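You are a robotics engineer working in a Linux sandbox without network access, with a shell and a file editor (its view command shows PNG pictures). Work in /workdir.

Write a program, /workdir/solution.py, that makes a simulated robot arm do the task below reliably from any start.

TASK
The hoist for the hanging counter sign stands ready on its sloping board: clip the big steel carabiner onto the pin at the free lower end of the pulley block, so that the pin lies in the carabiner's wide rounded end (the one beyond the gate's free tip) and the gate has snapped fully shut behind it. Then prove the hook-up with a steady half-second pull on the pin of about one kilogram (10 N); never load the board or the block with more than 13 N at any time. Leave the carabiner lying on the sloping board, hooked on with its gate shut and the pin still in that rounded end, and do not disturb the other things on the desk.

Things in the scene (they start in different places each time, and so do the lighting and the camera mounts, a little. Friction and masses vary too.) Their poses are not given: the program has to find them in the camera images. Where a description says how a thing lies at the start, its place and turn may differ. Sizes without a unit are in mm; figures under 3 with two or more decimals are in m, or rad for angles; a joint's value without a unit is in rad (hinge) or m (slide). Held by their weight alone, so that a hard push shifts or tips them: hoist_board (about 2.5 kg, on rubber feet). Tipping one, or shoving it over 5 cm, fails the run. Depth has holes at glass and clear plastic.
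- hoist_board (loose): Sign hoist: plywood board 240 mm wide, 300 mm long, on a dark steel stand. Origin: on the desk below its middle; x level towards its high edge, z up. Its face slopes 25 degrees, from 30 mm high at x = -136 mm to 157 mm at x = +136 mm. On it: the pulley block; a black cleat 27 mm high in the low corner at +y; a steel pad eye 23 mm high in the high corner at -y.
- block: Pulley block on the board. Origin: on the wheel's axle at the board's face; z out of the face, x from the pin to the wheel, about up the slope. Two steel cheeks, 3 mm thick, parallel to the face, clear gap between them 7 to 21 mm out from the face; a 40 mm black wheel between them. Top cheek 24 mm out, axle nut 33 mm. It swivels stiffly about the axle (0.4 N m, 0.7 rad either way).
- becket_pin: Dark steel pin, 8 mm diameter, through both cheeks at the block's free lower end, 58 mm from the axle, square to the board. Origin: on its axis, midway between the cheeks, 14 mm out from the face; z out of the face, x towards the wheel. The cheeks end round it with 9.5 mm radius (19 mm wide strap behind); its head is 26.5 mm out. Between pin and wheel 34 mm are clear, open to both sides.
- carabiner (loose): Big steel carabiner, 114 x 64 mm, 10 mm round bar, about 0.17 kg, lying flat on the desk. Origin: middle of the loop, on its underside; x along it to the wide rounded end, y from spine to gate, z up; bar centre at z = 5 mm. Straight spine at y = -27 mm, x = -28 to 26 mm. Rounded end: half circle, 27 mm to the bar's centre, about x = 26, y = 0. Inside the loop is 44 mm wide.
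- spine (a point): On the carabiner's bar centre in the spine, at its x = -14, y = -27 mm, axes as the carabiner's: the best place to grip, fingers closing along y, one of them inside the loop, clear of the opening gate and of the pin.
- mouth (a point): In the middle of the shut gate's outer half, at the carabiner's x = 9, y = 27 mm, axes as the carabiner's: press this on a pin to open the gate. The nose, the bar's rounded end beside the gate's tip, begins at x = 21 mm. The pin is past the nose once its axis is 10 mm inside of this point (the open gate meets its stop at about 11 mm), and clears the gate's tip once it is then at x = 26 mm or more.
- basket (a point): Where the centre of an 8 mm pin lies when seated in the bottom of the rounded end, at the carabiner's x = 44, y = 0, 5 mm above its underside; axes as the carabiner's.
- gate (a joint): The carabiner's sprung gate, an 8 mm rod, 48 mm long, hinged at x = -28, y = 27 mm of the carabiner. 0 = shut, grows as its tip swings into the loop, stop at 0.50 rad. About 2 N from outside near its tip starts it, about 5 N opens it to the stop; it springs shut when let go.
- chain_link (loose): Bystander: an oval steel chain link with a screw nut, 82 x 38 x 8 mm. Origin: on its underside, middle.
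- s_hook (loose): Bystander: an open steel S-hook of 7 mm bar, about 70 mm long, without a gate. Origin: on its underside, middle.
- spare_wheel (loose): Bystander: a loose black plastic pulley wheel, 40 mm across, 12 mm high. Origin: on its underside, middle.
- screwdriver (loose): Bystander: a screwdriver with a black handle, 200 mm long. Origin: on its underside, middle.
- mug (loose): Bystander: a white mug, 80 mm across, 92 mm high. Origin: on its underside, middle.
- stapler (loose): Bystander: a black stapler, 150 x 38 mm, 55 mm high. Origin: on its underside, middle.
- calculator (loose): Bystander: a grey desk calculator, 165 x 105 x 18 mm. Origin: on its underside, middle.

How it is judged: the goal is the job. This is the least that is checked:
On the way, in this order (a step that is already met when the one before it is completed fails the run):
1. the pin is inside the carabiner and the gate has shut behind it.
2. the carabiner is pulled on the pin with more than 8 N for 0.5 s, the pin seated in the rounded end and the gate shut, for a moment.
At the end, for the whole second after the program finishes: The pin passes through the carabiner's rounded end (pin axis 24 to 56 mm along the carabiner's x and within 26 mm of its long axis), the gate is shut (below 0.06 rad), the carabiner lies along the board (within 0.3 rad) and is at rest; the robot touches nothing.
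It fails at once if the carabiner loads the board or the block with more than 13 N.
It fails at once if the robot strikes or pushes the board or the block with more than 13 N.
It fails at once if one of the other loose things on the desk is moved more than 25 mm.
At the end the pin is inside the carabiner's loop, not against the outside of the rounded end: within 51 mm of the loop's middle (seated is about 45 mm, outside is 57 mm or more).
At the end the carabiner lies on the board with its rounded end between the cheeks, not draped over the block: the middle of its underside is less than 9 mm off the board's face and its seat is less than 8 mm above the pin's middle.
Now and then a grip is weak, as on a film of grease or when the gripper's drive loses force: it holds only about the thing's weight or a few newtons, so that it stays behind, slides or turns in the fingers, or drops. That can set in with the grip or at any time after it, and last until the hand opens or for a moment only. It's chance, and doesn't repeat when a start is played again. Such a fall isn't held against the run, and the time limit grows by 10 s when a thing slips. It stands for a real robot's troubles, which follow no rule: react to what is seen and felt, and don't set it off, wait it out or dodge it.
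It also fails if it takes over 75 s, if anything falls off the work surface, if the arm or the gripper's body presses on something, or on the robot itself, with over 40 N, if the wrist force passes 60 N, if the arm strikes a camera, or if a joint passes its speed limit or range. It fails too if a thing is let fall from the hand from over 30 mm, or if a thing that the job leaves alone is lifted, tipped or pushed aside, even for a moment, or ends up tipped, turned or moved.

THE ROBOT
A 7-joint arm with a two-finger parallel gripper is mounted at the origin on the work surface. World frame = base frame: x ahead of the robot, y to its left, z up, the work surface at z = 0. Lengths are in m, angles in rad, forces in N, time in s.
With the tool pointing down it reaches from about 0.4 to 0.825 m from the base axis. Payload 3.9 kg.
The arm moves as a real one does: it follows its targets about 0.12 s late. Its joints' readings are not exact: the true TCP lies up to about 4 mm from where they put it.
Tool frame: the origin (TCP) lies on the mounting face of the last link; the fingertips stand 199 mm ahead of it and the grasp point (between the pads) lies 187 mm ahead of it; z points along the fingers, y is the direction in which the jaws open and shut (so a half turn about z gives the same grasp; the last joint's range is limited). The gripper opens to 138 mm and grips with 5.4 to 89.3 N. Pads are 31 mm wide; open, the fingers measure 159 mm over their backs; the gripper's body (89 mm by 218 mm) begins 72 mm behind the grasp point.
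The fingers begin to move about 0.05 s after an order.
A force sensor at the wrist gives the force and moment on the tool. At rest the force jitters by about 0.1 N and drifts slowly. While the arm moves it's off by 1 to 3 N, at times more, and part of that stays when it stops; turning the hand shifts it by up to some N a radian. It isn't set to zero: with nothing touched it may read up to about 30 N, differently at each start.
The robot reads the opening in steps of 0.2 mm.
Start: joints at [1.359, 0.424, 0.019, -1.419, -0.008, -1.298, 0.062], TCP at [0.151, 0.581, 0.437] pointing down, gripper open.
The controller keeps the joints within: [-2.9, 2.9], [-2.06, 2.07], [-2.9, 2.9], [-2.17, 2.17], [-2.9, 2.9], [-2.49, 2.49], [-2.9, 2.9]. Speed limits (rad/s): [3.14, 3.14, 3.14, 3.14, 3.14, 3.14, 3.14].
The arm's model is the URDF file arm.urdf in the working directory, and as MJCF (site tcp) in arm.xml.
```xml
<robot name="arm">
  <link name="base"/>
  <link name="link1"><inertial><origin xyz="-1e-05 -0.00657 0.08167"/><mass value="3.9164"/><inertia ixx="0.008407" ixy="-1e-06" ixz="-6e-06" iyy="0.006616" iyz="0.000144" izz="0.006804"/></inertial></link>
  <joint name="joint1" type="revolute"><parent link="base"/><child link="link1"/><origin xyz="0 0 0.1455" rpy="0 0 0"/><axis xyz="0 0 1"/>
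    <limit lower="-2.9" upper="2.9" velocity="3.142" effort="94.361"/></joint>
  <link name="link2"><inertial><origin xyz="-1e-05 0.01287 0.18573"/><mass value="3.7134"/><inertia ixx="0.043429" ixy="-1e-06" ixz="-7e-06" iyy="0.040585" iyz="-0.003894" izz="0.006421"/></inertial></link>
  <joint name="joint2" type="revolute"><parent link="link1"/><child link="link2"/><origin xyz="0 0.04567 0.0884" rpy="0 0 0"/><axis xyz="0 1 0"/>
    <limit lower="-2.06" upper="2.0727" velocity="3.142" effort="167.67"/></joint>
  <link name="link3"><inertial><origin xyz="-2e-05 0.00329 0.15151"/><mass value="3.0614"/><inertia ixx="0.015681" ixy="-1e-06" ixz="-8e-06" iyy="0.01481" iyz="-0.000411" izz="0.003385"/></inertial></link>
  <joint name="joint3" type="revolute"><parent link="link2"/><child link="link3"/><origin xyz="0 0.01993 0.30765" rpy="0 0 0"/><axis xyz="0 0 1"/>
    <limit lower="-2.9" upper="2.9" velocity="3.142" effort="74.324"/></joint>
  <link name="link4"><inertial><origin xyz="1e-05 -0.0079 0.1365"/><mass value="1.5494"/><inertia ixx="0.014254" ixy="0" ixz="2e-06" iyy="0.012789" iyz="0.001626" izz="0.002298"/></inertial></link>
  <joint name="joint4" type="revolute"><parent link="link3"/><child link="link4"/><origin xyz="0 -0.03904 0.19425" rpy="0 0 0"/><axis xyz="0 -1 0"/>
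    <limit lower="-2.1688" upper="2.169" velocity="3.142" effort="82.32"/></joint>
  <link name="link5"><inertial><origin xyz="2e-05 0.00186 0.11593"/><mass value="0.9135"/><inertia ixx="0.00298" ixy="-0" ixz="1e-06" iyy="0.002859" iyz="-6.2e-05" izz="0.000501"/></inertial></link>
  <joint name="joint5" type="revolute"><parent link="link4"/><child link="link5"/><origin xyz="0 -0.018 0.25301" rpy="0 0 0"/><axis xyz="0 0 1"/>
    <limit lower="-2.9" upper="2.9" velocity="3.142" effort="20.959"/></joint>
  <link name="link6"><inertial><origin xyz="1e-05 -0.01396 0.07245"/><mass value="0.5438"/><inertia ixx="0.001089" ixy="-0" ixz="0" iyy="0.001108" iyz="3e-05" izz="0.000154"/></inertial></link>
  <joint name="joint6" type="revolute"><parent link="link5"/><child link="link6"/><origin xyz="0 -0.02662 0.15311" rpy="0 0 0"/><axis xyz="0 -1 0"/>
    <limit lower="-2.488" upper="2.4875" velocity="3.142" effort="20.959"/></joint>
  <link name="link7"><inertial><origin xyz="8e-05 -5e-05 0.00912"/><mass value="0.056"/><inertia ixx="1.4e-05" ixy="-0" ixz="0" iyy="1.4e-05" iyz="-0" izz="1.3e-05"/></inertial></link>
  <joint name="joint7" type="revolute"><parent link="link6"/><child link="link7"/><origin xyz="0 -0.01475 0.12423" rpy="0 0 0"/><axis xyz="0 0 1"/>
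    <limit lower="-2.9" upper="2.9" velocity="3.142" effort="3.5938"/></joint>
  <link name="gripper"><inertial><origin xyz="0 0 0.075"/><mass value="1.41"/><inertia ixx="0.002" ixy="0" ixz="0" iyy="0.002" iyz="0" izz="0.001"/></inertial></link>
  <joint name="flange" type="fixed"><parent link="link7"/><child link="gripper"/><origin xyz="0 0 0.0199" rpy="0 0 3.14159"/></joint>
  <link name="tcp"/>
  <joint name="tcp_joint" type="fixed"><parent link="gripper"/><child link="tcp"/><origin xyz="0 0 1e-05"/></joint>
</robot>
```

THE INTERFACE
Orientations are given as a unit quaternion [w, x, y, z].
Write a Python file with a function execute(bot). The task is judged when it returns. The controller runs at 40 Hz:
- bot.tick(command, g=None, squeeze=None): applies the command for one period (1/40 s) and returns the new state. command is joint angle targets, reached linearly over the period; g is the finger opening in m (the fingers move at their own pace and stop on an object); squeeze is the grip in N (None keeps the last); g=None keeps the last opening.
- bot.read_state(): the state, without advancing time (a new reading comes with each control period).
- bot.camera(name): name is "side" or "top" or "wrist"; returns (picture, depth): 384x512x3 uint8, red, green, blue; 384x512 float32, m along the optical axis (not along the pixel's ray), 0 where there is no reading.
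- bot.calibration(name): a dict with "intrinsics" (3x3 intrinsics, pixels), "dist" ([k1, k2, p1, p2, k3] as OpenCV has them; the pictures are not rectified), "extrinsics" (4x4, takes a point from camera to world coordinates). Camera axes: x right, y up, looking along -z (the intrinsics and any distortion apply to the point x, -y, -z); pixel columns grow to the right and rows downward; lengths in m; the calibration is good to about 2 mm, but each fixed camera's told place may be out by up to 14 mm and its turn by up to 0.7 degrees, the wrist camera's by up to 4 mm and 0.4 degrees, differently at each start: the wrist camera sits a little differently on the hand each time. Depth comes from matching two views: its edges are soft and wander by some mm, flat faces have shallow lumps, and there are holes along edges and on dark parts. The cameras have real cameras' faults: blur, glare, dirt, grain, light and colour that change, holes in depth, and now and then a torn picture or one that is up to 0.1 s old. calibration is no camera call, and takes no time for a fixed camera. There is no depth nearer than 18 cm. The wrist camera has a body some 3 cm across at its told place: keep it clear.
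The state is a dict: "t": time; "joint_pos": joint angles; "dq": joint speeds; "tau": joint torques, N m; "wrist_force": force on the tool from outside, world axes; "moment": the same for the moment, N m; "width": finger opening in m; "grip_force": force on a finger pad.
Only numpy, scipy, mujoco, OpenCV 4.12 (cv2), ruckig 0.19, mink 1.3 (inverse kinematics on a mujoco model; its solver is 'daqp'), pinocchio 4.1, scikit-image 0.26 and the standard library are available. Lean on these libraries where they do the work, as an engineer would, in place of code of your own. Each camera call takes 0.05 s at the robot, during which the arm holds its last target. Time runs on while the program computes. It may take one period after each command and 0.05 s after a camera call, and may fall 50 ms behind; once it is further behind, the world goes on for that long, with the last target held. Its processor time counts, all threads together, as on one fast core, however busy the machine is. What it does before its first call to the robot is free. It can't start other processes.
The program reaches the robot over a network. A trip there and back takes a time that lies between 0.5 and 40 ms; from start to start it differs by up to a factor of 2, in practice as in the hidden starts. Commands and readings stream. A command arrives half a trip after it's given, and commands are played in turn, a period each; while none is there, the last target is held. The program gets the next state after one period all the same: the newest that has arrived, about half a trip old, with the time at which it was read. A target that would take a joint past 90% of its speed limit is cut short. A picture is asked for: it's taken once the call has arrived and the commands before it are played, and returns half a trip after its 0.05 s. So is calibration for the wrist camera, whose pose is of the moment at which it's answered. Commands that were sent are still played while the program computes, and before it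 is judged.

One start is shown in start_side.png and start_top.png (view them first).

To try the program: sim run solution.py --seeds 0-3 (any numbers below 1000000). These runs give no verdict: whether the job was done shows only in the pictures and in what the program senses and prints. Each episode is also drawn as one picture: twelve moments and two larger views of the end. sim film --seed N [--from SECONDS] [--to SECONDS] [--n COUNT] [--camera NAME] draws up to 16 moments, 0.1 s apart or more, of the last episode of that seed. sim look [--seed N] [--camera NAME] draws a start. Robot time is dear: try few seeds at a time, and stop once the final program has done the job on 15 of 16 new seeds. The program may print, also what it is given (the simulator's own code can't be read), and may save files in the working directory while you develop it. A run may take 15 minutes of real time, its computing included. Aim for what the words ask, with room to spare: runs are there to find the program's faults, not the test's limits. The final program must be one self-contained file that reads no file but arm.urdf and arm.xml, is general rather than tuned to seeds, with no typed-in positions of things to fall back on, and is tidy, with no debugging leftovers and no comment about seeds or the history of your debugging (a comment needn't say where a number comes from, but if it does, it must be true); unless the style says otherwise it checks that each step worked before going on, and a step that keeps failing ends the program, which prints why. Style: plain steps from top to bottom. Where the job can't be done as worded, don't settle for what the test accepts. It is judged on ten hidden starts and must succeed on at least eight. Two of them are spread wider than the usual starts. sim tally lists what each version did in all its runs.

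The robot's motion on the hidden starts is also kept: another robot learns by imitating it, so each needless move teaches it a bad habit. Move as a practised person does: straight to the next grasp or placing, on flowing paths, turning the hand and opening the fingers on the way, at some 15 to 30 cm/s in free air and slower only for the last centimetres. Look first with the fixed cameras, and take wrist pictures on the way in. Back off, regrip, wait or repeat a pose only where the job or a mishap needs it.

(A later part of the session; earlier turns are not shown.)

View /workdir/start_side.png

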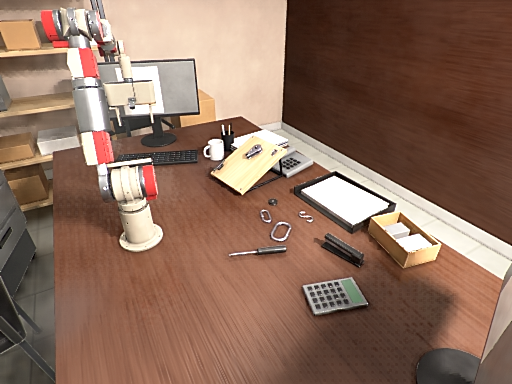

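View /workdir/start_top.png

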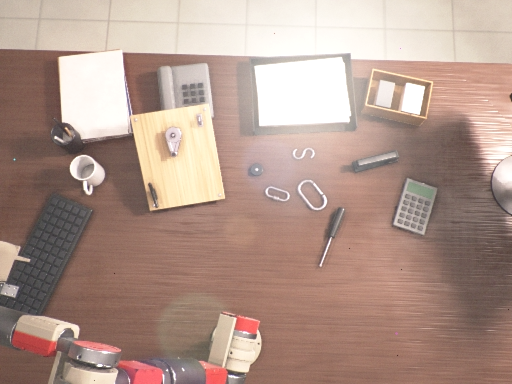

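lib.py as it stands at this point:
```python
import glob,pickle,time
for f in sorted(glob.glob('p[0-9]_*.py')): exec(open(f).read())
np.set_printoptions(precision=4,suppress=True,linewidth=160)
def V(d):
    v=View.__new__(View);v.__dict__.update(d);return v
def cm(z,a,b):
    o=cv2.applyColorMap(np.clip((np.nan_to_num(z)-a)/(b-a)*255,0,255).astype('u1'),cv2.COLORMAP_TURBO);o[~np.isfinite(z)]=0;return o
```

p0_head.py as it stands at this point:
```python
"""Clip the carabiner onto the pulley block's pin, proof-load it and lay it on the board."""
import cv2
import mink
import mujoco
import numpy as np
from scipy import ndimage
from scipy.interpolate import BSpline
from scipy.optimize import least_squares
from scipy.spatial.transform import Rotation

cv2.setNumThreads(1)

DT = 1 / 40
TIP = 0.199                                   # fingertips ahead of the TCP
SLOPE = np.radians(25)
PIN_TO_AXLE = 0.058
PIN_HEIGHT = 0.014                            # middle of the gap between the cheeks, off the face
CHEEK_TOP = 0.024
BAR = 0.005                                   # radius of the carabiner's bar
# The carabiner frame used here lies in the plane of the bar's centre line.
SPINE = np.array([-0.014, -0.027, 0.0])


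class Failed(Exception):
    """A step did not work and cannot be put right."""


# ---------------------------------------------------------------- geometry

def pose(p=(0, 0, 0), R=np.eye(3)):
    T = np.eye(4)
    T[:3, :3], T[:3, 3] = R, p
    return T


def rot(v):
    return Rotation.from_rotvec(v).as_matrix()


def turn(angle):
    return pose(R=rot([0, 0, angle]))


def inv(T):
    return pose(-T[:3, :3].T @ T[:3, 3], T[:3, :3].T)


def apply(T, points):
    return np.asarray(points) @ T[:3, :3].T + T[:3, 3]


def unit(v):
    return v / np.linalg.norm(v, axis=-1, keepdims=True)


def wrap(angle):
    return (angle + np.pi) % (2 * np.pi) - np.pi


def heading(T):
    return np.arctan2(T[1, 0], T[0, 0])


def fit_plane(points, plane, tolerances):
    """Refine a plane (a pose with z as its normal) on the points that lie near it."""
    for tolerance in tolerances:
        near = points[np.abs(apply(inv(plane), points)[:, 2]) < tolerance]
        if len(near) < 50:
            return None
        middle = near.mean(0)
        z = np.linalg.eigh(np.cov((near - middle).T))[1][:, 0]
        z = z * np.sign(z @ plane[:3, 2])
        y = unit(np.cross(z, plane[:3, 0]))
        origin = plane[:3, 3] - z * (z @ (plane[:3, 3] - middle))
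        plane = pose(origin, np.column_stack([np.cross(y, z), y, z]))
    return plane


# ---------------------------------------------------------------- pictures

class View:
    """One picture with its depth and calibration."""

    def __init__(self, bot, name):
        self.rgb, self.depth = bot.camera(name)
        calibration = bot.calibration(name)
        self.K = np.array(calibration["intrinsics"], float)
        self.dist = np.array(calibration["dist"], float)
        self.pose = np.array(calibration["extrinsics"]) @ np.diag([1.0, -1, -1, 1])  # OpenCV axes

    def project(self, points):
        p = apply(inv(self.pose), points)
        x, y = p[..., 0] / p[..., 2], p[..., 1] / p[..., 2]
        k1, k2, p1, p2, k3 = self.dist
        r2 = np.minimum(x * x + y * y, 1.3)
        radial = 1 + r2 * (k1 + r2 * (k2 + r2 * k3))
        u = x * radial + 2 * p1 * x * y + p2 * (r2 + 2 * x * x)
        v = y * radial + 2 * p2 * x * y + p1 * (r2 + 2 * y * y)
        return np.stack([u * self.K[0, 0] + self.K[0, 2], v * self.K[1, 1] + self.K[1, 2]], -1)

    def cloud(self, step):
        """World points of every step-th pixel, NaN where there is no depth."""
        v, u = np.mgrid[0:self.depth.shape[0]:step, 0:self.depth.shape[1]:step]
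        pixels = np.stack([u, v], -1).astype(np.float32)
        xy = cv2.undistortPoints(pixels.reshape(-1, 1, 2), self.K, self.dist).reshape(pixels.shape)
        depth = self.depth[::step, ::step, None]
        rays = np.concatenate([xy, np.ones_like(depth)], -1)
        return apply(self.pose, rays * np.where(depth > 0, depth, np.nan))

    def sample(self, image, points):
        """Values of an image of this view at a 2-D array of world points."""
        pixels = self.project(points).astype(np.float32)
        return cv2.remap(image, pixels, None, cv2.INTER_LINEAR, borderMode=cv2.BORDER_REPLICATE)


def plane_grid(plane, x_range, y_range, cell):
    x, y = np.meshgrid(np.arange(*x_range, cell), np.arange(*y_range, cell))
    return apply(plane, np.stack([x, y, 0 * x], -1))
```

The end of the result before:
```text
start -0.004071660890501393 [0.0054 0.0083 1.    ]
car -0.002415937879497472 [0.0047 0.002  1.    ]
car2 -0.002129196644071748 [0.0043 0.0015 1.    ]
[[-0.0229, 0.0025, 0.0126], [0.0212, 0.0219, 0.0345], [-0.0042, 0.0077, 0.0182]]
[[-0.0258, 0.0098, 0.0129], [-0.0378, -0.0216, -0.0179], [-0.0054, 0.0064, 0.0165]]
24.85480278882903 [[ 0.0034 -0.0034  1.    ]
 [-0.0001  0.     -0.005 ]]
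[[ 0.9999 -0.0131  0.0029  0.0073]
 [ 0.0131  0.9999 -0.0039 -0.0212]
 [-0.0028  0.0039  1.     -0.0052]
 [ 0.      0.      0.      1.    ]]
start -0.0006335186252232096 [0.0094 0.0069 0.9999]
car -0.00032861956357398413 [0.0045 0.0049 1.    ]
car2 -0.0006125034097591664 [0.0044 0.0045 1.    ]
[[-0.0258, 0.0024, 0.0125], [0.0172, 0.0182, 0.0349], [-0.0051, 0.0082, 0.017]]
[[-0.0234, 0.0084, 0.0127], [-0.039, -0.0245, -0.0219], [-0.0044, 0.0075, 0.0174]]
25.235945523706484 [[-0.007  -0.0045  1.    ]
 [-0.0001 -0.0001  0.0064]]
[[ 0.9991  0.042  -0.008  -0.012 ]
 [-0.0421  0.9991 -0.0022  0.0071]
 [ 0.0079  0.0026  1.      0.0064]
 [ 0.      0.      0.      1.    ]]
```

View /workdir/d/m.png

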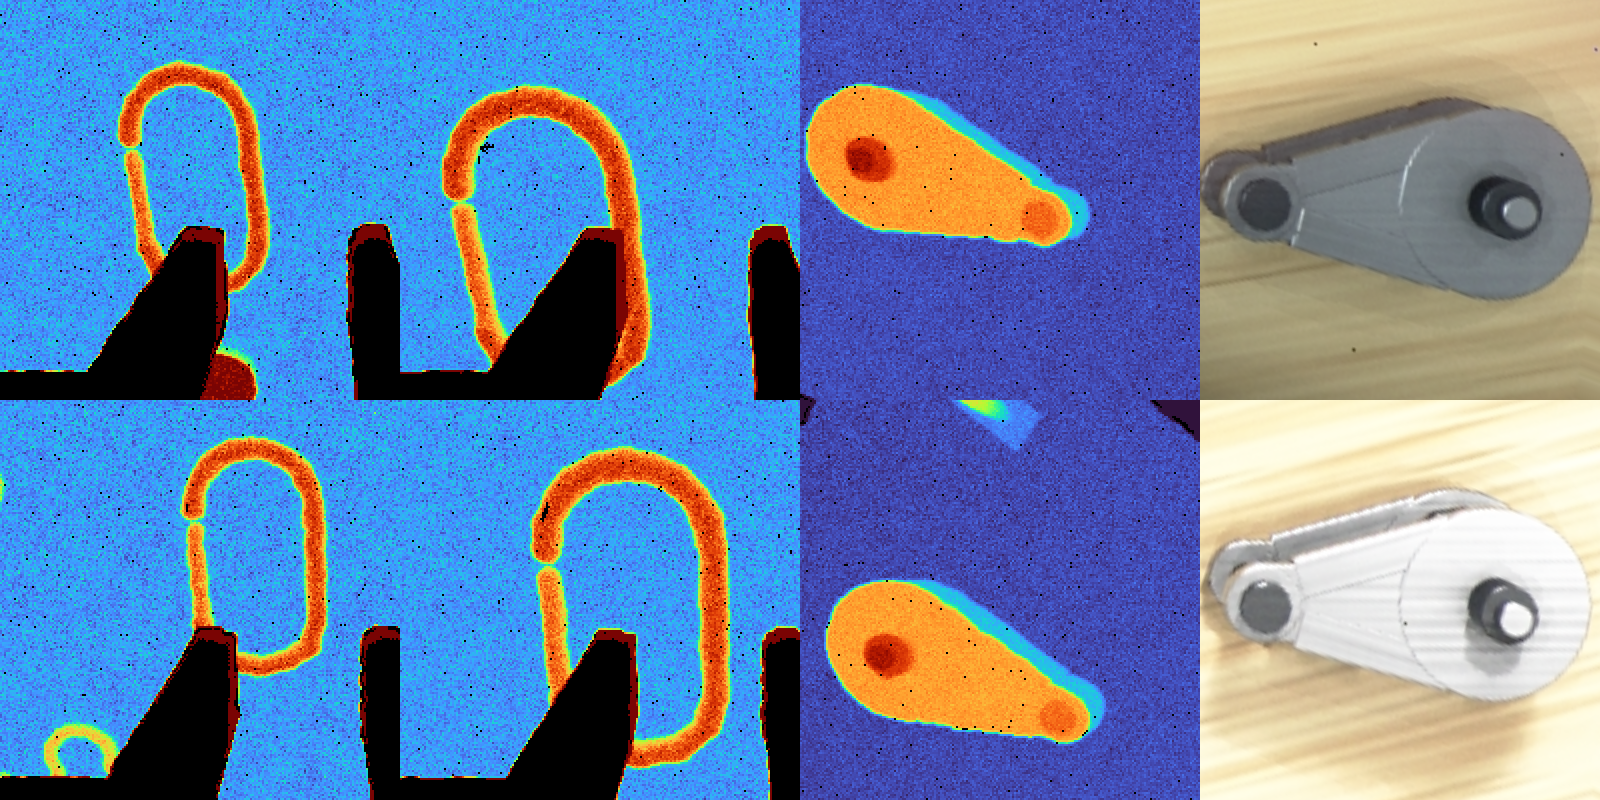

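```bash
cd /workdir; cat > p2_fit.py <<'E'

def centre_line():
    """Points 1 mm apart along the carabiner's bar and gate, and the radius at each."""
    arc = np.linspace(np.pi / 2, -np.pi / 2, 30)
    frame = np.vstack([np.c_[26 + 27 * np.cos(arc), 27 * np.sin(arc)],
                       NARROW_END, np.array(NARROW_END)[::-1] * [1, -1]])
    along = np.r_[0, np.cumsum(np.linalg.norm(np.diff(frame, axis=0), axis=1))]
    bar = np.column_stack([np.interp(np.arange(0, along[-1]), along, c) for c in frame.T])
    gate = np.c_[np.arange(-27, 17), np.full(44, 27)]
    points = np.pad(np.vstack([bar, gate]), ((0, 0), (0, 1))) / 1000
    return points, np.r_[np.full(len(bar), BAR), np.full(len(gate), 0.004)]


NARROW_END = [(-28, -27), (-40, -24), (-49, -16), (-52, -5)]
LINE, RADIUS = centre_line()
LINE_TREE = KDTree(LINE)


def off_carabiner(points):
    """Distance of points in the carabiner's frame from its surface."""
    distance, nearest = LINE_TREE.query(points)
    return distance - RADIUS[nearest]

E
sed -i 's/^from scipy.spatial.transform/from scipy.spatial import KDTree\n&/' p0_head.py
cat > a3.py <<'E'
from lib import *
R=[]
for f in glob.glob('d/x1*'):
    o=pickle.load(open(f,'rb'));im=np.zeros((480,800,3),'u1')
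    px=lambda p:(int(400+p[0]*6000),int(240-p[1]*6000))
    for k in ('car','car2'):
        v=V(o[k]);c=v.cloud(1).reshape(-1,3);D=fit_plane(c,pose([*v.hand[:2,3],0],v.hand[:3,:3]),(.015,.004,.002))
        l=apply(inv(D),c);l=l[(abs(l[:,2]-.009)<.003)&(np.hypot(l[:,0],l[:,1]-.03)<.075)]
        T=lambda x:pose([x[0],x[1],.005])@turn(x[2])
        r=min((least_squares(lambda x:off_carabiner(apply(inv(T(x)),l)),[a,b,0],loss='cauchy',f_scale=.001,x_scale=[1,1,20]) for a in (0,.02) for b in (.01,.035)),key=lambda r:r.cost)
        print(r.x,np.median(r.fun),np.median(abs(r.fun)),(D@T(r.x))[:3,3])
        for p in apply(inv(T(r.x)),l): cv2.circle(im,px(p),1,(0,255,0) if k=='car' else (255,200,0),-1)
    for p in LINE: cv2.circle(im,px(p),1,(0,0,255),-1)
    v=V(o['block']);c=v.cloud(1);F=fit_plane(c.reshape(-1,3),o['F'],(.015,.004,.002));P=find_block(v,F,2)
    g=plane_grid(P@pose([0,0,.024]),(-.02,.09999),(-.03,.02999),.00025/2)[:,:800]
    h=v.sample(apply(inv(F),c)[...,2].astype('f4'),g);b=v.sample(v.rgb,g)[...,::-1].copy()
    for t in (.016,.0255,.03):
        cv2.drawContours(b,cv2.findContours((cv2.medianBlur((h>t).astype('u1'),11)),cv2.RETR_EXTERNAL,1)[0],-1,(0,0,255),1)
    b[::80]//=2;b[:,::80]//=2
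    print('cheek',np.nanmedian(h[abs(h-.024)<.003]))
    R.append(np.hstack([im,b]))
cv2.imwrite('d/m.png',np.vstack(R))
E
python a3.py
```

View /workdir/d/m.png

```text
[-0.0064  0.0508  0.0704] 4.165071263113971e-05 0.00043471720469966547 [ 0.439  -0.1008  0.0026]
[-0.0045  0.05    0.0692] 6.131773490373679e-05 0.0003963686365599131 [ 0.4388 -0.1006  0.0029]
cheek 0.024216073
[0.0055 0.0219 0.0178] -0.00015220089707249258 0.0004874448885436363 [ 0.5062 -0.1269  0.0048]
[0.0073 0.0206 0.0056] -0.00010542158305080845 0.0004339211631332264 [ 0.5062 -0.1265  0.0045]
cheek 0.023974545
```

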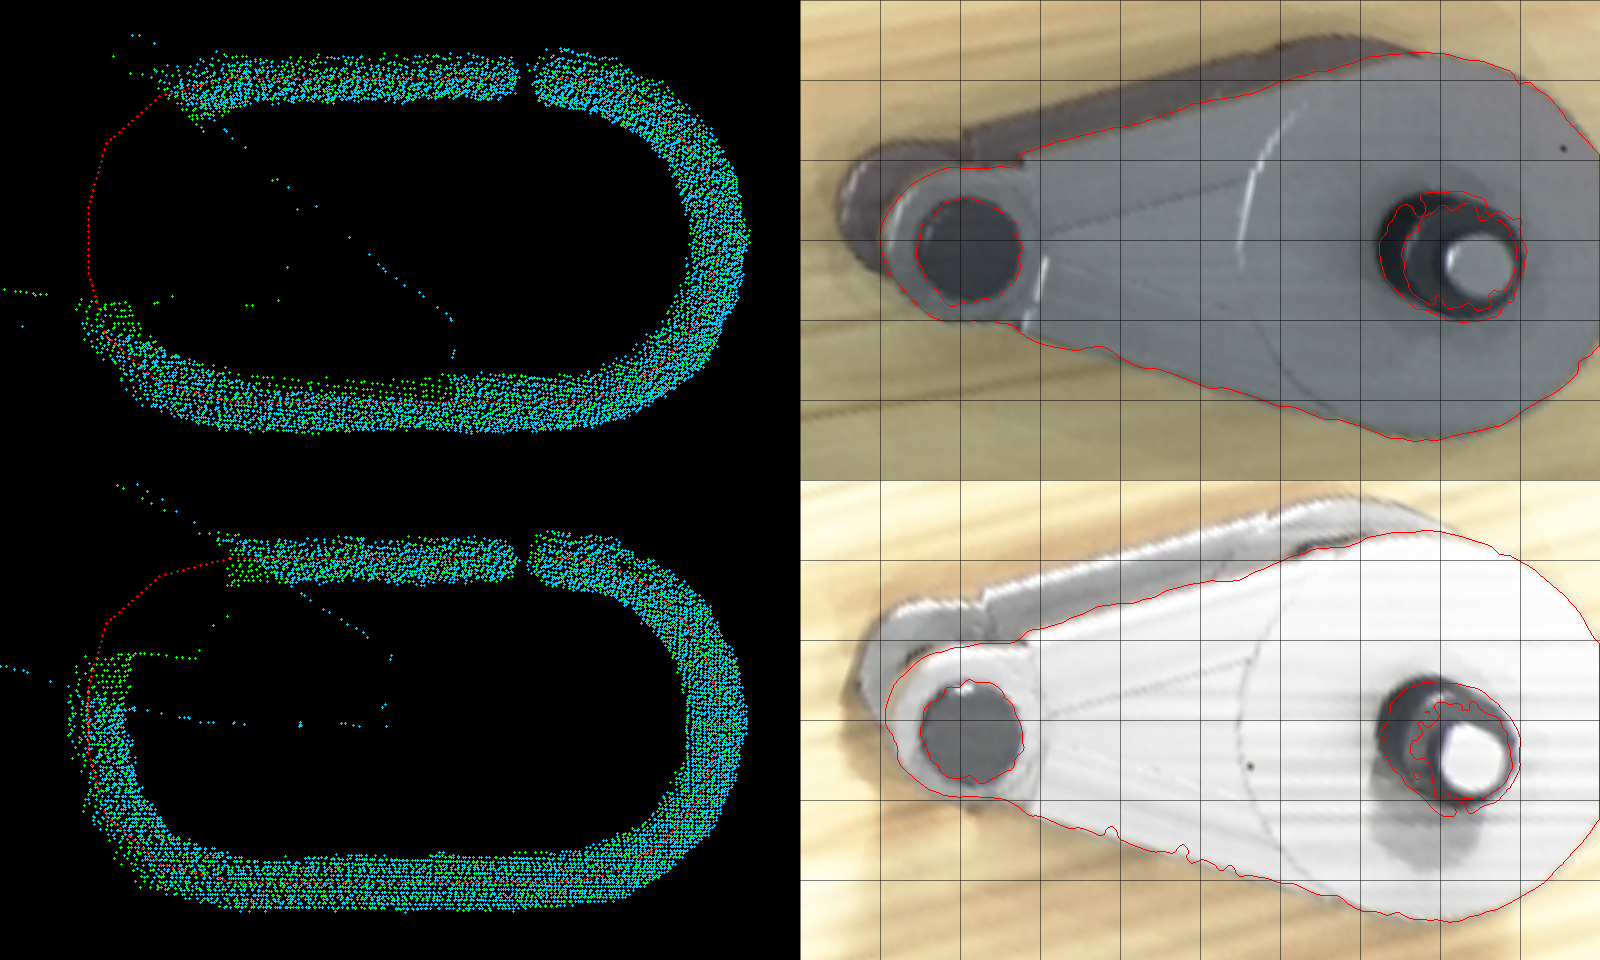

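```bash
cd /workdir; cat > p2_fit.py <<'E'

def off_cheek(xy):
    """Signed distance from the outline of the block's cheek, in the pin's frame."""
    x, y = xy[:, 0], np.abs(xy[:, 1])
    along = np.clip((x + 0.258 * y) / PIN_TO_AXLE, 0, 1)
    return np.hypot(x - along * PIN_TO_AXLE, y) - (0.0095 + along * 0.0145)


def measure_block(view, face):
    """Exact pin frame from a wrist view: the face from depth, then the top cheek's outline."""
    cloud = view.cloud(3).reshape(-1, 3)
    inside = np.all(np.abs(apply(inv(face), cloud)[:, :2]) < [0.14, 0.11], axis=1)
    face = fit_plane(cloud[inside], face, (0.018, 0.005, 0.002))
    pin = None if face is None else find_block(view, face, 2)
    if pin is None:
        return None
    grid = plane_grid(pin @ pose([0, 0, CHEEK_TOP]), (-0.025, 0.1), (-0.04, 0.04), 0.0005)
    height = view.height_above(face, grid)
    cheek, beside = np.abs(height - 0.027) < 0.011, height <= 0.016
    rim = (cheek & ndimage.binary_dilation(beside)) | (beside & ndimage.binary_dilation(cheek))
    rim = apply(inv(pin), grid[rim])
    if len(rim) < 300:
        return None
    fit = least_squares(lambda x: off_cheek(apply(inv(planar(x)), rim)) - x[3], np.zeros(4),
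                        loss="cauchy", f_scale=0.001, x_scale=[1, 1, 20, 1])
    return pin @ planar(fit.x) if np.mean(np.abs(fit.fun) < 0.0015) > 0.6 else None


def centre_line():
    """Points 1 mm apart round the carabiner's bar and along its gate, and the radius at each."""
    arc = np.linspace(np.pi / 2, -np.pi / 2, 30)
    corner = np.array([(-28, -27), (-40, -24), (-48, -15.5), (-51, -5)])
    frame = np.vstack([np.c_[26 + 27 * np.cos(arc), 27 * np.sin(arc)], corner, corner[::-1] * [1, -1]])
    along = np.r_[0, np.cumsum(np.linalg.norm(np.diff(frame, axis=0), axis=1))]
    bar = np.column_stack([np.interp(np.arange(0, along[-1]), along, c) for c in frame.T])
    gate = np.c_[np.arange(-27, 17), np.full(44, 27)]
    points = np.pad(np.vstack([bar, gate]), ((0, 0), (0, 1))) / 1000
    return points, np.r_[np.full(len(bar), BAR), np.full(len(gate), 0.004)]


LINE, RADIUS = centre_line()
OUTWARD = unit(np.cross([0, 0, 1], np.roll(LINE, -2, 0) - np.roll(LINE, 2, 0)))
LINE_TREE = KDTree(LINE)
FLIP = pose(R=np.diag([1.0, -1, -1]))
WAYS_ROUND = [np.eye(4), turn(np.pi), FLIP, turn(np.pi) @ FLIP]


def off_carabiner(points):
    """Distance of points in the carabiner's frame from its surface."""
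    distance, nearest = LINE_TREE.query(points)
    return distance - RADIUS[nearest]


def find_loops(evidence, grid, plane, count):
    """Poses at which a map with 2 mm cells best matches a thin loop of the carabiner's size."""
    best, best_angle = np.full(evidence.shape, -np.inf), np.zeros(evidence.shape)
    for angle in np.arange(0, np.pi, np.pi / 18):
        kernel = np.zeros((75, 75), np.float32)
        for offset, weight in ((0, 1.0), (-0.010, -0.5), (0.010, -0.5)):
            cells = np.round(apply(turn(angle), LINE + offset * OUTWARD) / 0.002).astype(int) + 37
            np.add.at(kernel, (cells[:, 1], cells[:, 0]), weight / len(LINE))
        score = cv2.filter2D(evidence.astype(np.float32), -1, cv2.GaussianBlur(kernel, (0, 0), 1.0),
                             borderType=cv2.BORDER_CONSTANT)
        best_angle[score > best] = angle
        best = np.maximum(best, score)
    loops = []
    for _ in range(count):
        at = np.unravel_index(np.argmax(best), best.shape)
        loops.append(pose(grid[at], plane[:3, :3]) @ turn(best_angle[at]))
        best[np.linalg.norm(grid - grid[at], axis=-1) < 0.03] = -np.inf
    return loops


def notch(values_at, carabiner):
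    """How deeply the values along the bar dip where the gate's tip meets the nose."""
    profile = values_at(plane_grid(carabiner, (0.0085, 0.033), (0.024, 0.0305), 0.001)).mean(0)
    return np.nan_to_num(min(profile[:7].mean(), profile[-7:].mean()) - profile[9:16].min())


def spot_carabiner(view):
    """Rough pose of the carabiner on the desk from a fixed camera: a loop that is bright all round."""
    plane = pose([0, 0, BAR])
    grid = plane_grid(plane, (0.2, 0.86), (-0.6, 0.6), 0.002)
    light = cv2.GaussianBlur(view.rgb[..., 1:].mean(2).astype(np.float32), (0, 0), 0.5)
    ridges = cv2.morphologyEx(view.sample(light, grid), cv2.MORPH_TOPHAT, np.ones((9, 9), np.uint8))
    rings = np.array([LINE + offset * OUTWARD for offset in (-0.002, 0.002, -0.009, 0.009)])

    def contrast(T):
        values = view.sample(light, apply(T, rings))
        return values[:2].mean(0) - values[2:].max(0)

    def refined(T):
        fit = minimize(lambda x: -contrast(T @ planar(x)).mean(), np.zeros(3), method="Nelder-Mead",
                       options={"initial_simplex": np.vstack([np.zeros(3), np.diag([0.002, 0.002, 0.06])]),
                                "maxfev": 50})
        return T @ planar(fit.x)

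    loops = [refined(T) for T in find_loops(np.sqrt(np.minimum(ridges, 80)), grid, plane, 5)]
    loop = max(loops, key=lambda T: np.percentile(contrast(T), 20))
    if np.percentile(contrast(loop), 20) < 6:
        return None
    return max((loop @ way for way in WAYS_ROUND[:2]), key=lambda T: notch(lambda p: view.sample(light, p), T))


def measure_carabiner(view, surface, span):
    """Exact pose of the carabiner from wrist depth, if it lies within span of a surface's origin."""
    cloud = view.cloud(2).reshape(-1, 3)
    cloud = cloud[np.linalg.norm(cloud - surface[:3, 3], axis=1) < span + 0.04]
    surface = fit_plane(cloud[::3], surface, (0.012, 0.004, 0.002))
    if surface is None:
        return None
    level = surface @ pose([0, 0, BAR])
    grid = plane_grid(level, (-span, span), (-span, span), 0.002)
    loop = find_loops(np.abs(view.height_above(surface, grid) - 0.0115) < 0.008, grid, level, 1)[0]
    points = cloud[np.abs(apply(inv(surface), cloud)[:, 2] - 0.0125) < 0.007]
    points = points[off_carabiner(apply(inv(loop), points) * [1, 1, 0]) < 0.005]
    if len(points) < 120:
        return None

    def fitted(T, move, count):
        fit = least_squares(lambda x: off_carabiner(apply(inv(T @ move(x)), points)), np.zeros(count),
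                            loss="cauchy", f_scale=0.001, x_scale="jac", max_nfev=12)
        return T @ move(fit.x), fit

    free, fit = fitted(loop, spatial, 6)
    if np.mean(np.abs(fit.fun) < 0.002) < 0.7:
        return None
    propped_up = free[:3, 2] @ surface[:3, 2] < np.cos(0.035)
    fits = [fitted((free if propped_up else loop) @ way, planar, 3) for way in WAYS_ROUND]
    scores = [notch(lambda p: view.height_above(surface, p), T) / 0.01 - np.log(fit.cost) for T, fit in fits]
    carabiner = fits[np.argmax(scores)][0]
    seen = KDTree(points).query(apply(carabiner, LINE))[0] < 0.008
    DBG('ways',np.round(scores,2),[round(notch(lambda p: view.height_above(surface, p), T)*1e3,1) for T,_ in fits],'seen',seen.mean().round(2),'tilt',np.arccos(free[:3, 2] @ surface[:3, 2]).round(3))
    return carabiner if seen.mean() > 0.6 else None


def mount_error(view, hand, opening):
    """How far from their true place the wrist camera shows the fingertips, in the hand's frame."""
    finger = cv2.medianBlur((view.depth < 0.215).astype(np.uint8), 3).astype(np.float32)
    errors = []
    for side in (-1, 1):
        corner = FINGER_CORNER * [1, side, 1] + [0, side * opening / 2, 0]
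        u, v = np.round(view.project(apply(hand, corner))).astype(int)
        window = finger[v - 20:v + 25, u - 25:u + 26]
        labels, _ = ndimage.label(window)
        window = labels == 1 + np.argmax(np.bincount(labels.ravel(), minlength=2)[1:])
        top = np.argmax(window.sum(1) >= 6)
        if not 3 < top < 36:
            return None
        column = np.nonzero(window[top + 1:top + 4])[1].mean()
        middle = np.clip(np.arange(-3, 4) + round(column), 0, 50)
        row = top + 3.5 - window[:top + 4, middle].sum(0).mean()
        depths = view.depth[v - 18 + top:v - 15 + top, u - 25 + middle]
        if np.count_nonzero(depths) < 4:
            return None
        xy = cv2.undistortPoints(np.array([[[u - 25 + column, v - 20 + row]]]), view.K, view.dist).ravel()
        errors.append(apply(inv(hand) @ view.pose, np.r_[xy, 1] * np.median(depths[depths > 0])) - corner)
    DBG('tips',(np.array(errors)*1e3).round(1).tolist())
    return np.mean(errors, 0) if np.abs(errors).max() < 0.008 else None


FINGER_CORNER = np.array([0.0125, 0.005, 0.0])
E
python - <<'E'
s=open('p0_head.py').read()
s=s.replace("import least_squares","import least_squares, minimize")
s=s.replace('''def inv(T):''','''def planar(x):
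    return pose([x[0], x[1], 0]) @ turn(x[2])


def spatial(x):
    return pose(x[:3], rot(x[3:6]))


def inv(T):''')
s=s.replace('''borderMode=cv2.BORDER_REPLICATE)
''','''borderValue=np.nan)

    def height_above(self, plane, points):
        """Height over a plane of what is seen in the direction of each point, NaN if unknown."""
        depth = cv2.medianBlur(self.depth, 3)
        scale = self.sample(np.where(depth > 0, depth, np.nan), points) / apply(inv(self.pose), points)[..., 2]
        return apply(inv(plane), self.pose[:3, 3] + (points - self.pose[:3, 3]) * scale[..., None])[..., 2]
''').replace("borderValue=np.nan)","borderValue=outside)").replace("def sample(self, image, points)","def sample(self, image, points, outside=0.0)").replace("depth, np.nan), points) /","depth, np.nan), points, np.nan)\n        scale = scale /")
open('p0_head.py','w').write(s)
E
echo "DBG=print" >> lib.py
for s in $(seq 10 40); do sim look --seed $s --camera top >/dev/null; done
cat > a4.py <<'E'
from lib import *
for f in glob.glob('d/x1*'):
    o=pickle.load(open(f,'rb'));top=V(o['top']);t=time.time();C=spot_carabiner(top);print('top',C[:3,3],heading(C),time.time()-t)
    for k in ('car','car2'):
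        v=V(o[k]);t=time.time();T=measure_carabiner(v,pose([*C[:2,3],0]),.1);print(T[:3,3],heading(T),T[2,2],time.time()-t)
    for k,w in (('start',.1375),('block',.01),('car',.04)): v=V(o[k]);print(k,mount_error(v,v.hand,w))
    t=time.time();P=measure_block(V(o['block']),o['F']);print(P[:3,3],heading(P),time.time()-t)
R=[]
for s in range(1,41):
    top.rgb=cv2.imread(f'pics/look_{s}.png')[...,::-1].copy();C=spot_carabiner(top);im=top.rgb[...,::-1].copy()
    if C is not None:
        for p in top.project(apply(C,[[.02,.042,0],[0,0,0]])): cv2.circle(im,tuple(p.round().astype(int)),2,(0,255,0),-1)
    im=im[100:280,105:395].copy();cv2.putText(im,f'{s} {None if C is None else round(np.degrees(heading(C))%360)}',(3,170),0,.5,(0,255,255));R.append(im)
cv2.imwrite('d/m.png',np.vstack([np.hstack(R[i:i+5]) for i in range(0,40,5)]))
E
python a4.py
```

View /workdir/d/m.png

```text
top [ 0.4245 -0.078   0.005 ] -2.8771578365572035 0.31244659423828125
ways [8.74 9.79 9.19 8.78] [np.float64(-0.1), np.float64(4.6), np.float64(0.2), np.float64(-0.1)] seen 0.9 tilt 0.026
[ 0.4391 -0.1007  0.0026] -2.879579062396532 0.9999875320190116 0.10796785354614258
ways [8.12 9.16 8.56 8.17] [np.float64(-0.1), np.float64(4.6), np.float64(0.1), np.float64(-0.2)] seen 0.89 tilt 0.027
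[ 0.4389 -0.1006  0.0029] -2.882844171895336 0.9999874045787494 0.1384439468383789
tips [[2.4, 1.7, 4.8], [1.0, 1.1, 6.0]]
start [0.0017 0.0014 0.0054]
tips [[2.6, 0.6, 6.1], [2.0, 1.7, 6.5]]
block [0.0023 0.0012 0.0063]
tips [[1.9, 1.2, 6.4], [0.5, 1.9, 5.2]]
car [0.0012 0.0015 0.0058]
[0.5548 0.1817 0.0998] 0.2688597813703987 0.022286415100097656
top [ 0.512  -0.1312  0.005 ] -2.9346219258389805 0.2343921661376953
ways [8.68 9.69 9.07 8.7 ] [np.float64(0.2), np.float64(4.7), np.float64(0.3), np.float64(-0.2)] seen 0.96 tilt 0.029
[ 0.5064 -0.1269  0.0048] -2.9393094486261213 0.9999779066136274 0.11078166961669922
ways [8.26 9.28 8.56 8.3 ] [np.float64(0.4), np.float64(5.4), np.float64(0.0), np.float64(0.1)] seen 0.92 tilt 0.025
[ 0.5063 -0.1265  0.0045] -2.94389115393629 0.9999782734435659 0.1307995319366455
tips [[1.2, -1.4, 4.6], [1.3, -1.7, 5.1]]
start [ 0.0012 -0.0016  0.0049]
tips [[1.8, -3.4, 6.2], [1.3, -2.5, 8.1]]
block None
tips [[1.6, -2.2, 7.5], [1.1, -1.4, 6.9]]
car [ 0.0013 -0.0018  0.0072]
[0.5574 0.1086 0.1006] 0.3771168504835124 0.021593332290649414
```

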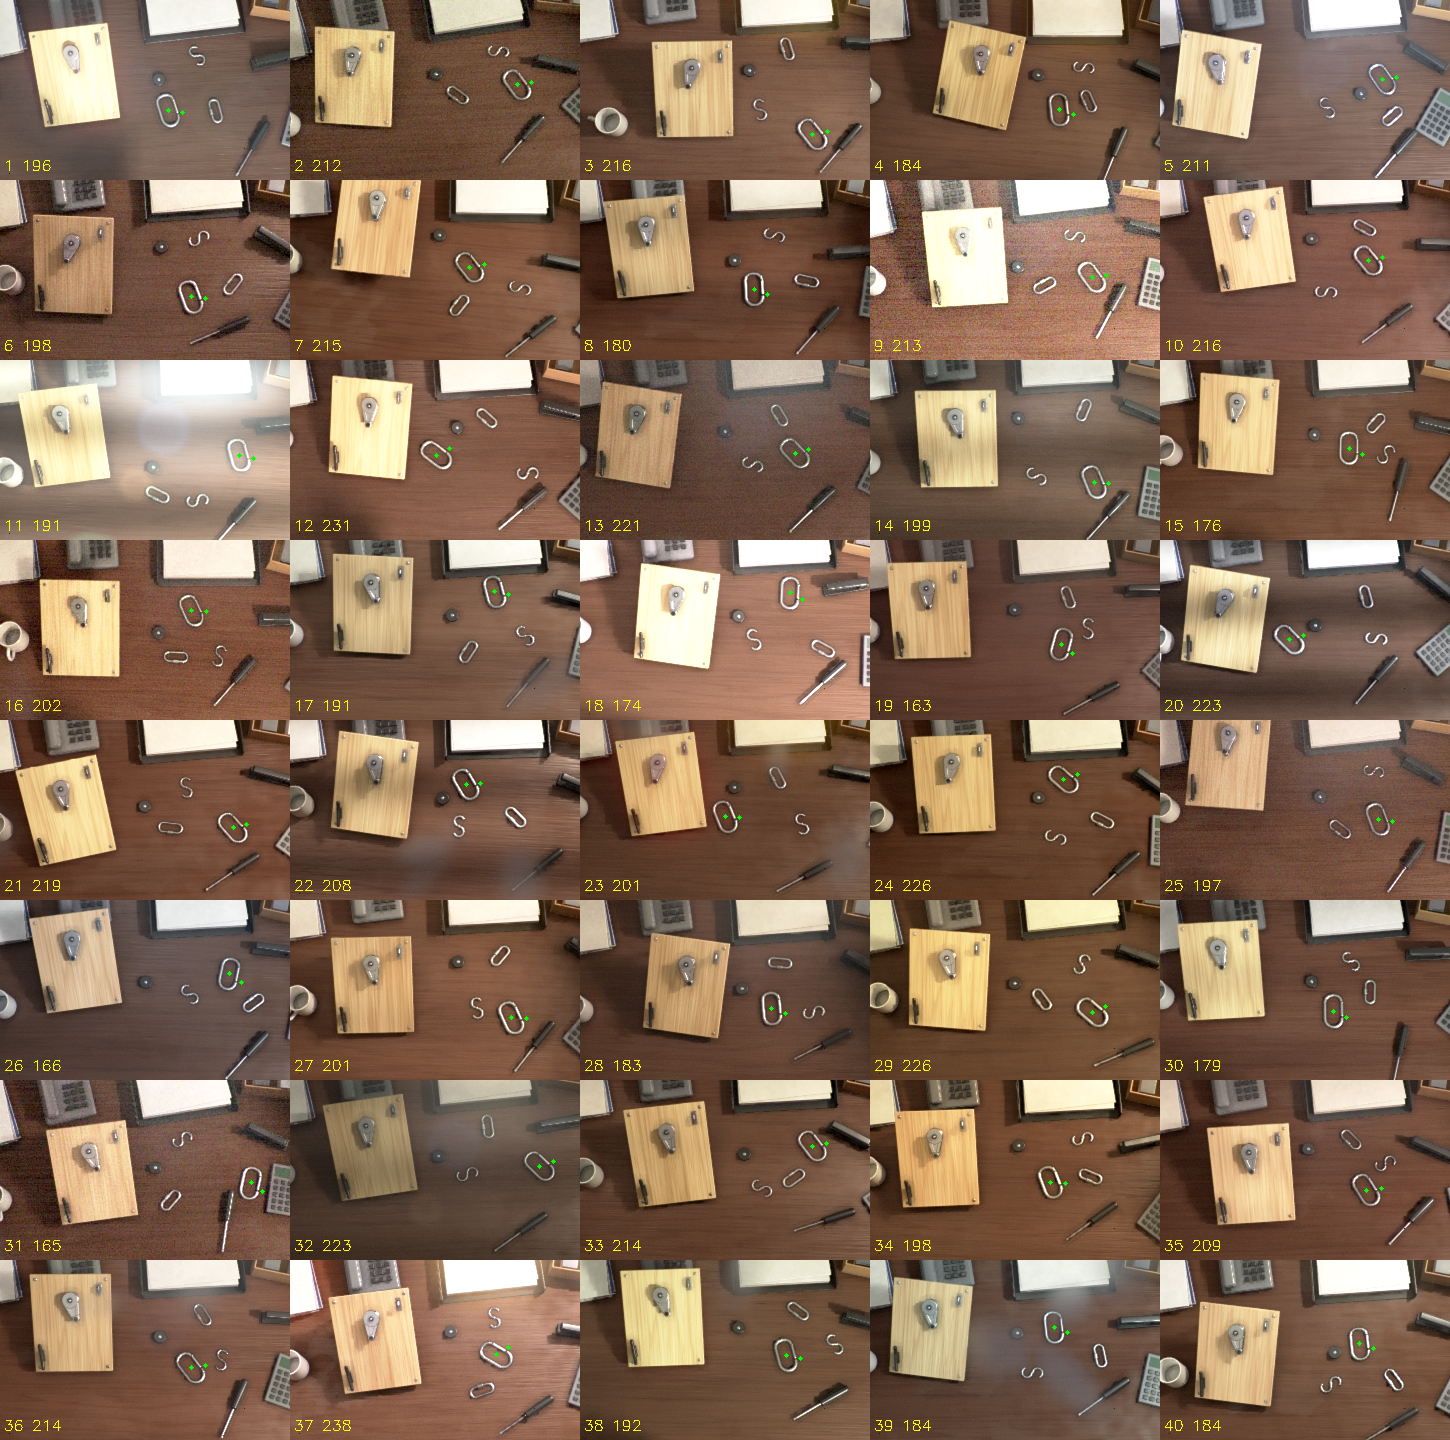

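```bash
cd /workdir; sed -i 's/np.cos(0.035)/np.cos(0.07)/; s/np.abs(errors).max() < 0.008/np.abs(errors)[:, :2].max() < 0.008/' p2_fit.py
cat > dbg.py <<'E'

import pickle as _pk, traceback as _tb
np.set_printoptions(precision=4,suppress=True,linewidth=170,legacy='1.25')
_L={'ticks':[],'views':[],'marks':[]};_A=[]
def DBG(*a):
    t=_A[0].state['t'] if _A else 0
    _L['marks'].append((t,a));print('%.2f'%t,*a)
_t0=Arm.tick;_i0=Arm.__init__;_v0=View.__init__;_e0=execute
def _t(s,*a,**k):
    _t0(s,*a,**k);_L['ticks'].append((dict(s.state),s.q,s.h))
def _i(s,b): _i0(s,b);_A.append(s)
def _v(s,b,n):
    _v0(s,b,n);_L['views'].append(dict(s.__dict__,name=n,hand=_A[0].measured(),t=_A[0].state['t'],width=_A[0].state['width']))
Arm.tick=_t;Arm.__init__=_i;View.__init__=_v
def execute(bot):
    try: _e0(_wrap(bot) if '_wrap' in globals() else bot)
    except Exception: print(_tb.format_exc())
    finally:
        tag=int(abs(_L['views'][0]['pose'][0,3])*1e6);print('tag',tag);_pk.dump(_L,open(f'd/log_{tag}.pkl','wb'))
E
cat > x2.py <<'E'
def execute(bot):
    arm=Arm(bot);v=View(bot,'top');level_on_desk(v);F=find_board(v);P=find_block(v,F,1);C=spot_carabiner(v)
    G=pose([-.012,-.027,-.004])
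    h=hand_coordinates(C@G@pose([-.015,0,.065]),-2.5);hg=hand_coordinates(C@G,-2.5)
    arm.glide([np.array([.45,.42,.24,0,0,0]),np.r_[h[0],h[1]+.03,.24,0,0,h[5]+.5],h],swing=arm.swing_for([h,hg]),g=.07)
    arm.hold(.25);w=View(bot,'wrist');e=mount_error(w,arm.measured(),arm.state['width'])*[1,1,0]
    def fix(w): w.pose[:3,3]-=arm.measured()[:3,:3]@e
    fix(w);C2=measure_carabiner(w,pose([*C[:2,3],0]),.1);sh=pose((C2-C)[:3,3]);F=sh@F;P=sh@P
    arm.glide([C2@G@pose([0,0,.03]),C2@G@pose([0,0,.006])],speed=.15,g=.036)
    f0=arm.hold(.2);DBG('touch')
    for i in range(70):
        arm.tick(arm.h-[0,0,.008*DT,0,0,0])
        if arm.state['wrist_force'][2]-f0[2]>3: break
    DBG('contact',(inv(C2)@arm.measured())[:3,3],(inv(C2)@arm.target())[:3,3]);z=arm.measured()[2,3]
    DBG(arm.hold(.4)-f0)
    arm.glide([arm.h+[0,0,.002,0,0,0]],speed=.05);arm.hold(.7,g=0,squeeze=70)
    held=inv(arm.measured())@C2;DBG('held',held,arm.state['width'],arm.state['grip_force']);View(bot,'wrist')
    def at(x,y,a,z=PIN_HEIGHT): return P@pose([0,0,z])@turn(-a)@pose([-x/1e3,-y/1e3,0])@inv(held)
    A=.8;H=hand_coordinates(at(15,60,A,.055),0)
    sw=arm.swing_for([H,hand_coordinates(at(15,60,A),0),hand_coordinates(at(46,0,0),0)]);DBG('swing',sw)
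    arm.glide([arm.h+[0,0,.17,0,0,0],H+[0,0,.05,0,0,0],H],swing=sw)
    arm.hold(.25);w=View(bot,'wrist');fix(w);P0=P;P=measure_block(w,F);DBG('pin',(inv(P0)@P)[:3,3]);_L['P']=P;_L['held']=held;_L['e']=e
    arm.glide([at(12,58,A,.02),at(10,52,A)],speed=.1);f0=arm.hold(.3);View(bot,'wrist');DBG('enter')
    W=lambda:np.linalg.norm(arm.state['wrist_force']-f0)>9
    ok=arm.glide([at(10,36,A),at(10,24,A),at(17,14,A),at(28,11,A),at(33,5,A)],speed=.015,watch=W);DBG('in',ok)
    arm.hold(.3);View(bot,'wrist')
    if not ok: return
    arm.glide([at(38,0,0)],speed=.06,spin=.7,watch=W);f0=arm.hold(.4);View(bot,'wrist');DBG('pull')
    for i in range(240):
        arm.tick(arm.h-np.r_[P[:3,0]*.003*DT,0,0,0])
        if (arm.state['wrist_force']-f0)@P[:3,0]>7: break
    DBG(P[:3,:3].T@(arm.hold(1)-f0));View(bot,'wrist')
    arm.glide([arm.h+np.r_[P[:3,0]*.004,0,0,0]],speed=.01);arm.hold(.5)
E
cat > plot.py <<'E'
from lib import *
import sys
L=pickle.load(open(f'd/log_{sys.argv[1]}.pkl','rb'));t0=float(sys.argv[2]) if len(sys.argv)>2 else 0;t1=float(sys.argv[3]) if len(sys.argv)>3 else 99
class B:
    def read_state(s): return L['ticks'][0][0]
a=Arm(B());T=[x for x in L['ticks'] if t0<=x[0]['t']<=t1];t=np.array([x[0]['t'] for x in T]);R=L['P'][:3,:3] if 'P' in L else np.eye(3)
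F=np.array([x[0]['wrist_force'] for x in T])@R;F-=np.median(F,0)
M=[a.forward(x[0]['joint_pos']) for x in T];p=np.array([m[:3,3] for m in M]);c=np.array([x[2][:3] for x in T])
lag=min(np.arange(0,.3,.0125),key=lambda l:np.abs(p-np.array([np.interp(t-l,t,k) for k in c.T]).T).mean());print('lag',lag)
E=(p-np.array([np.interp(t-lag,t,k) for k in c.T]).T)@R*1e3
im=np.full((780,1536,3),255,'u1');X=(t-t[0])/(t[-1]-t[0])*1500+30
for Y,y0,s,n,st in ((F,260,18,13,2),(E,640,40,3,1)):
    for g in range(-n//st*st,n+1,st): cv2.line(im,(30,y0-g*s),(1536,y0-g*s),(220,)*3);cv2.putText(im,str(g),(0,y0-g*s),0,.4,(0,0,0))
    for k,col in enumerate([(0,0,255),(0,160,0),(255,0,0)]): cv2.polylines(im,[np.c_[X,y0-np.clip(Y[:,k],-n-1,n+1)*s].astype('i4')],False,col)
for s in range(int(t[0])+1,int(t[-1])+1): x=int(np.interp(s,t,X));cv2.line(im,(x,0),(x,780),(220,)*3);cv2.putText(im,str(s),(x,775),0,.4,(0,0,0))
for i,(tm,m) in enumerate(L['marks']):
    if isinstance(m[0],str) and t[0]<tm<t[-1]: cv2.putText(im,'|'+m[0],(int(np.interp(tm,t,X)),12+12*(i%3)),0,.4,(0,0,0))
W=[v for v in L['views'] if v['name']=='wrist' and t0<=v['t']<=t1][-5:]
r=np.zeros((460,1536,3),'u1')
for i,v in enumerate(W):
    r[:230,i*307:i*307+307]=v['rgb'][70:300,10:317,::-1];r[230:,i*307:i*307+307]=cm(np.where(v['depth']>0,v['depth'],np.nan),.17,.28)[70:300,10:317]
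cv2.imwrite('d/m.png',np.vstack([im,r]))
E
cat p[0-3]_*.py x2.py dbg.py > run.py; sim run run.py --seeds 0; python plot.py 150915 4
```

View /workdir/d/m.png

```text
seed 0: ran (25.37 s, 0.4 s of it while the program computed)
  peaks (forces smoothed over 0.04 s; joint_speed as a share of its limit): {'wrist_N': 15.98, 'joint_speed': 0.61}
  printed:
    4.72 tips [[1.9, -2.5, 8.1], [1.4, -2.5, 6.2]]
    4.72 ways [8.43 9.45 8.75 8.48] [0.2, 5.5, 0.0, 0.3] seen 1.0 tilt 0.021
    5.83 touch
    7.05 contact [-0.0121 -0.0271 -0.0065] [-0.0121 -0.027  -0.0078]
    7.45 [-1.4916  0.7351  8.9001]
    8.43 held [[ 1.      0.0065  0.0011  0.0138]
     [-0.0065  1.     -0.0017  0.0319]
     [-0.0011  0.0017  1.      0.0066]
     [ 0.      0.      0.      1.    ]] 0.009072 74.31973879012048
    8.43 swing -0.8999999999999995
    11.22 pin [-0.0098  0.0041  0.0047]
    12.21 enter
    16.35 in True
    18.54 pull
    22.83 [ 7.2983  0.0047 -1.639 ]
    tag 150915
seed 0 drawn, picture: /workdir/pics/film_5_0.png
1 run
lag 0.1375
```

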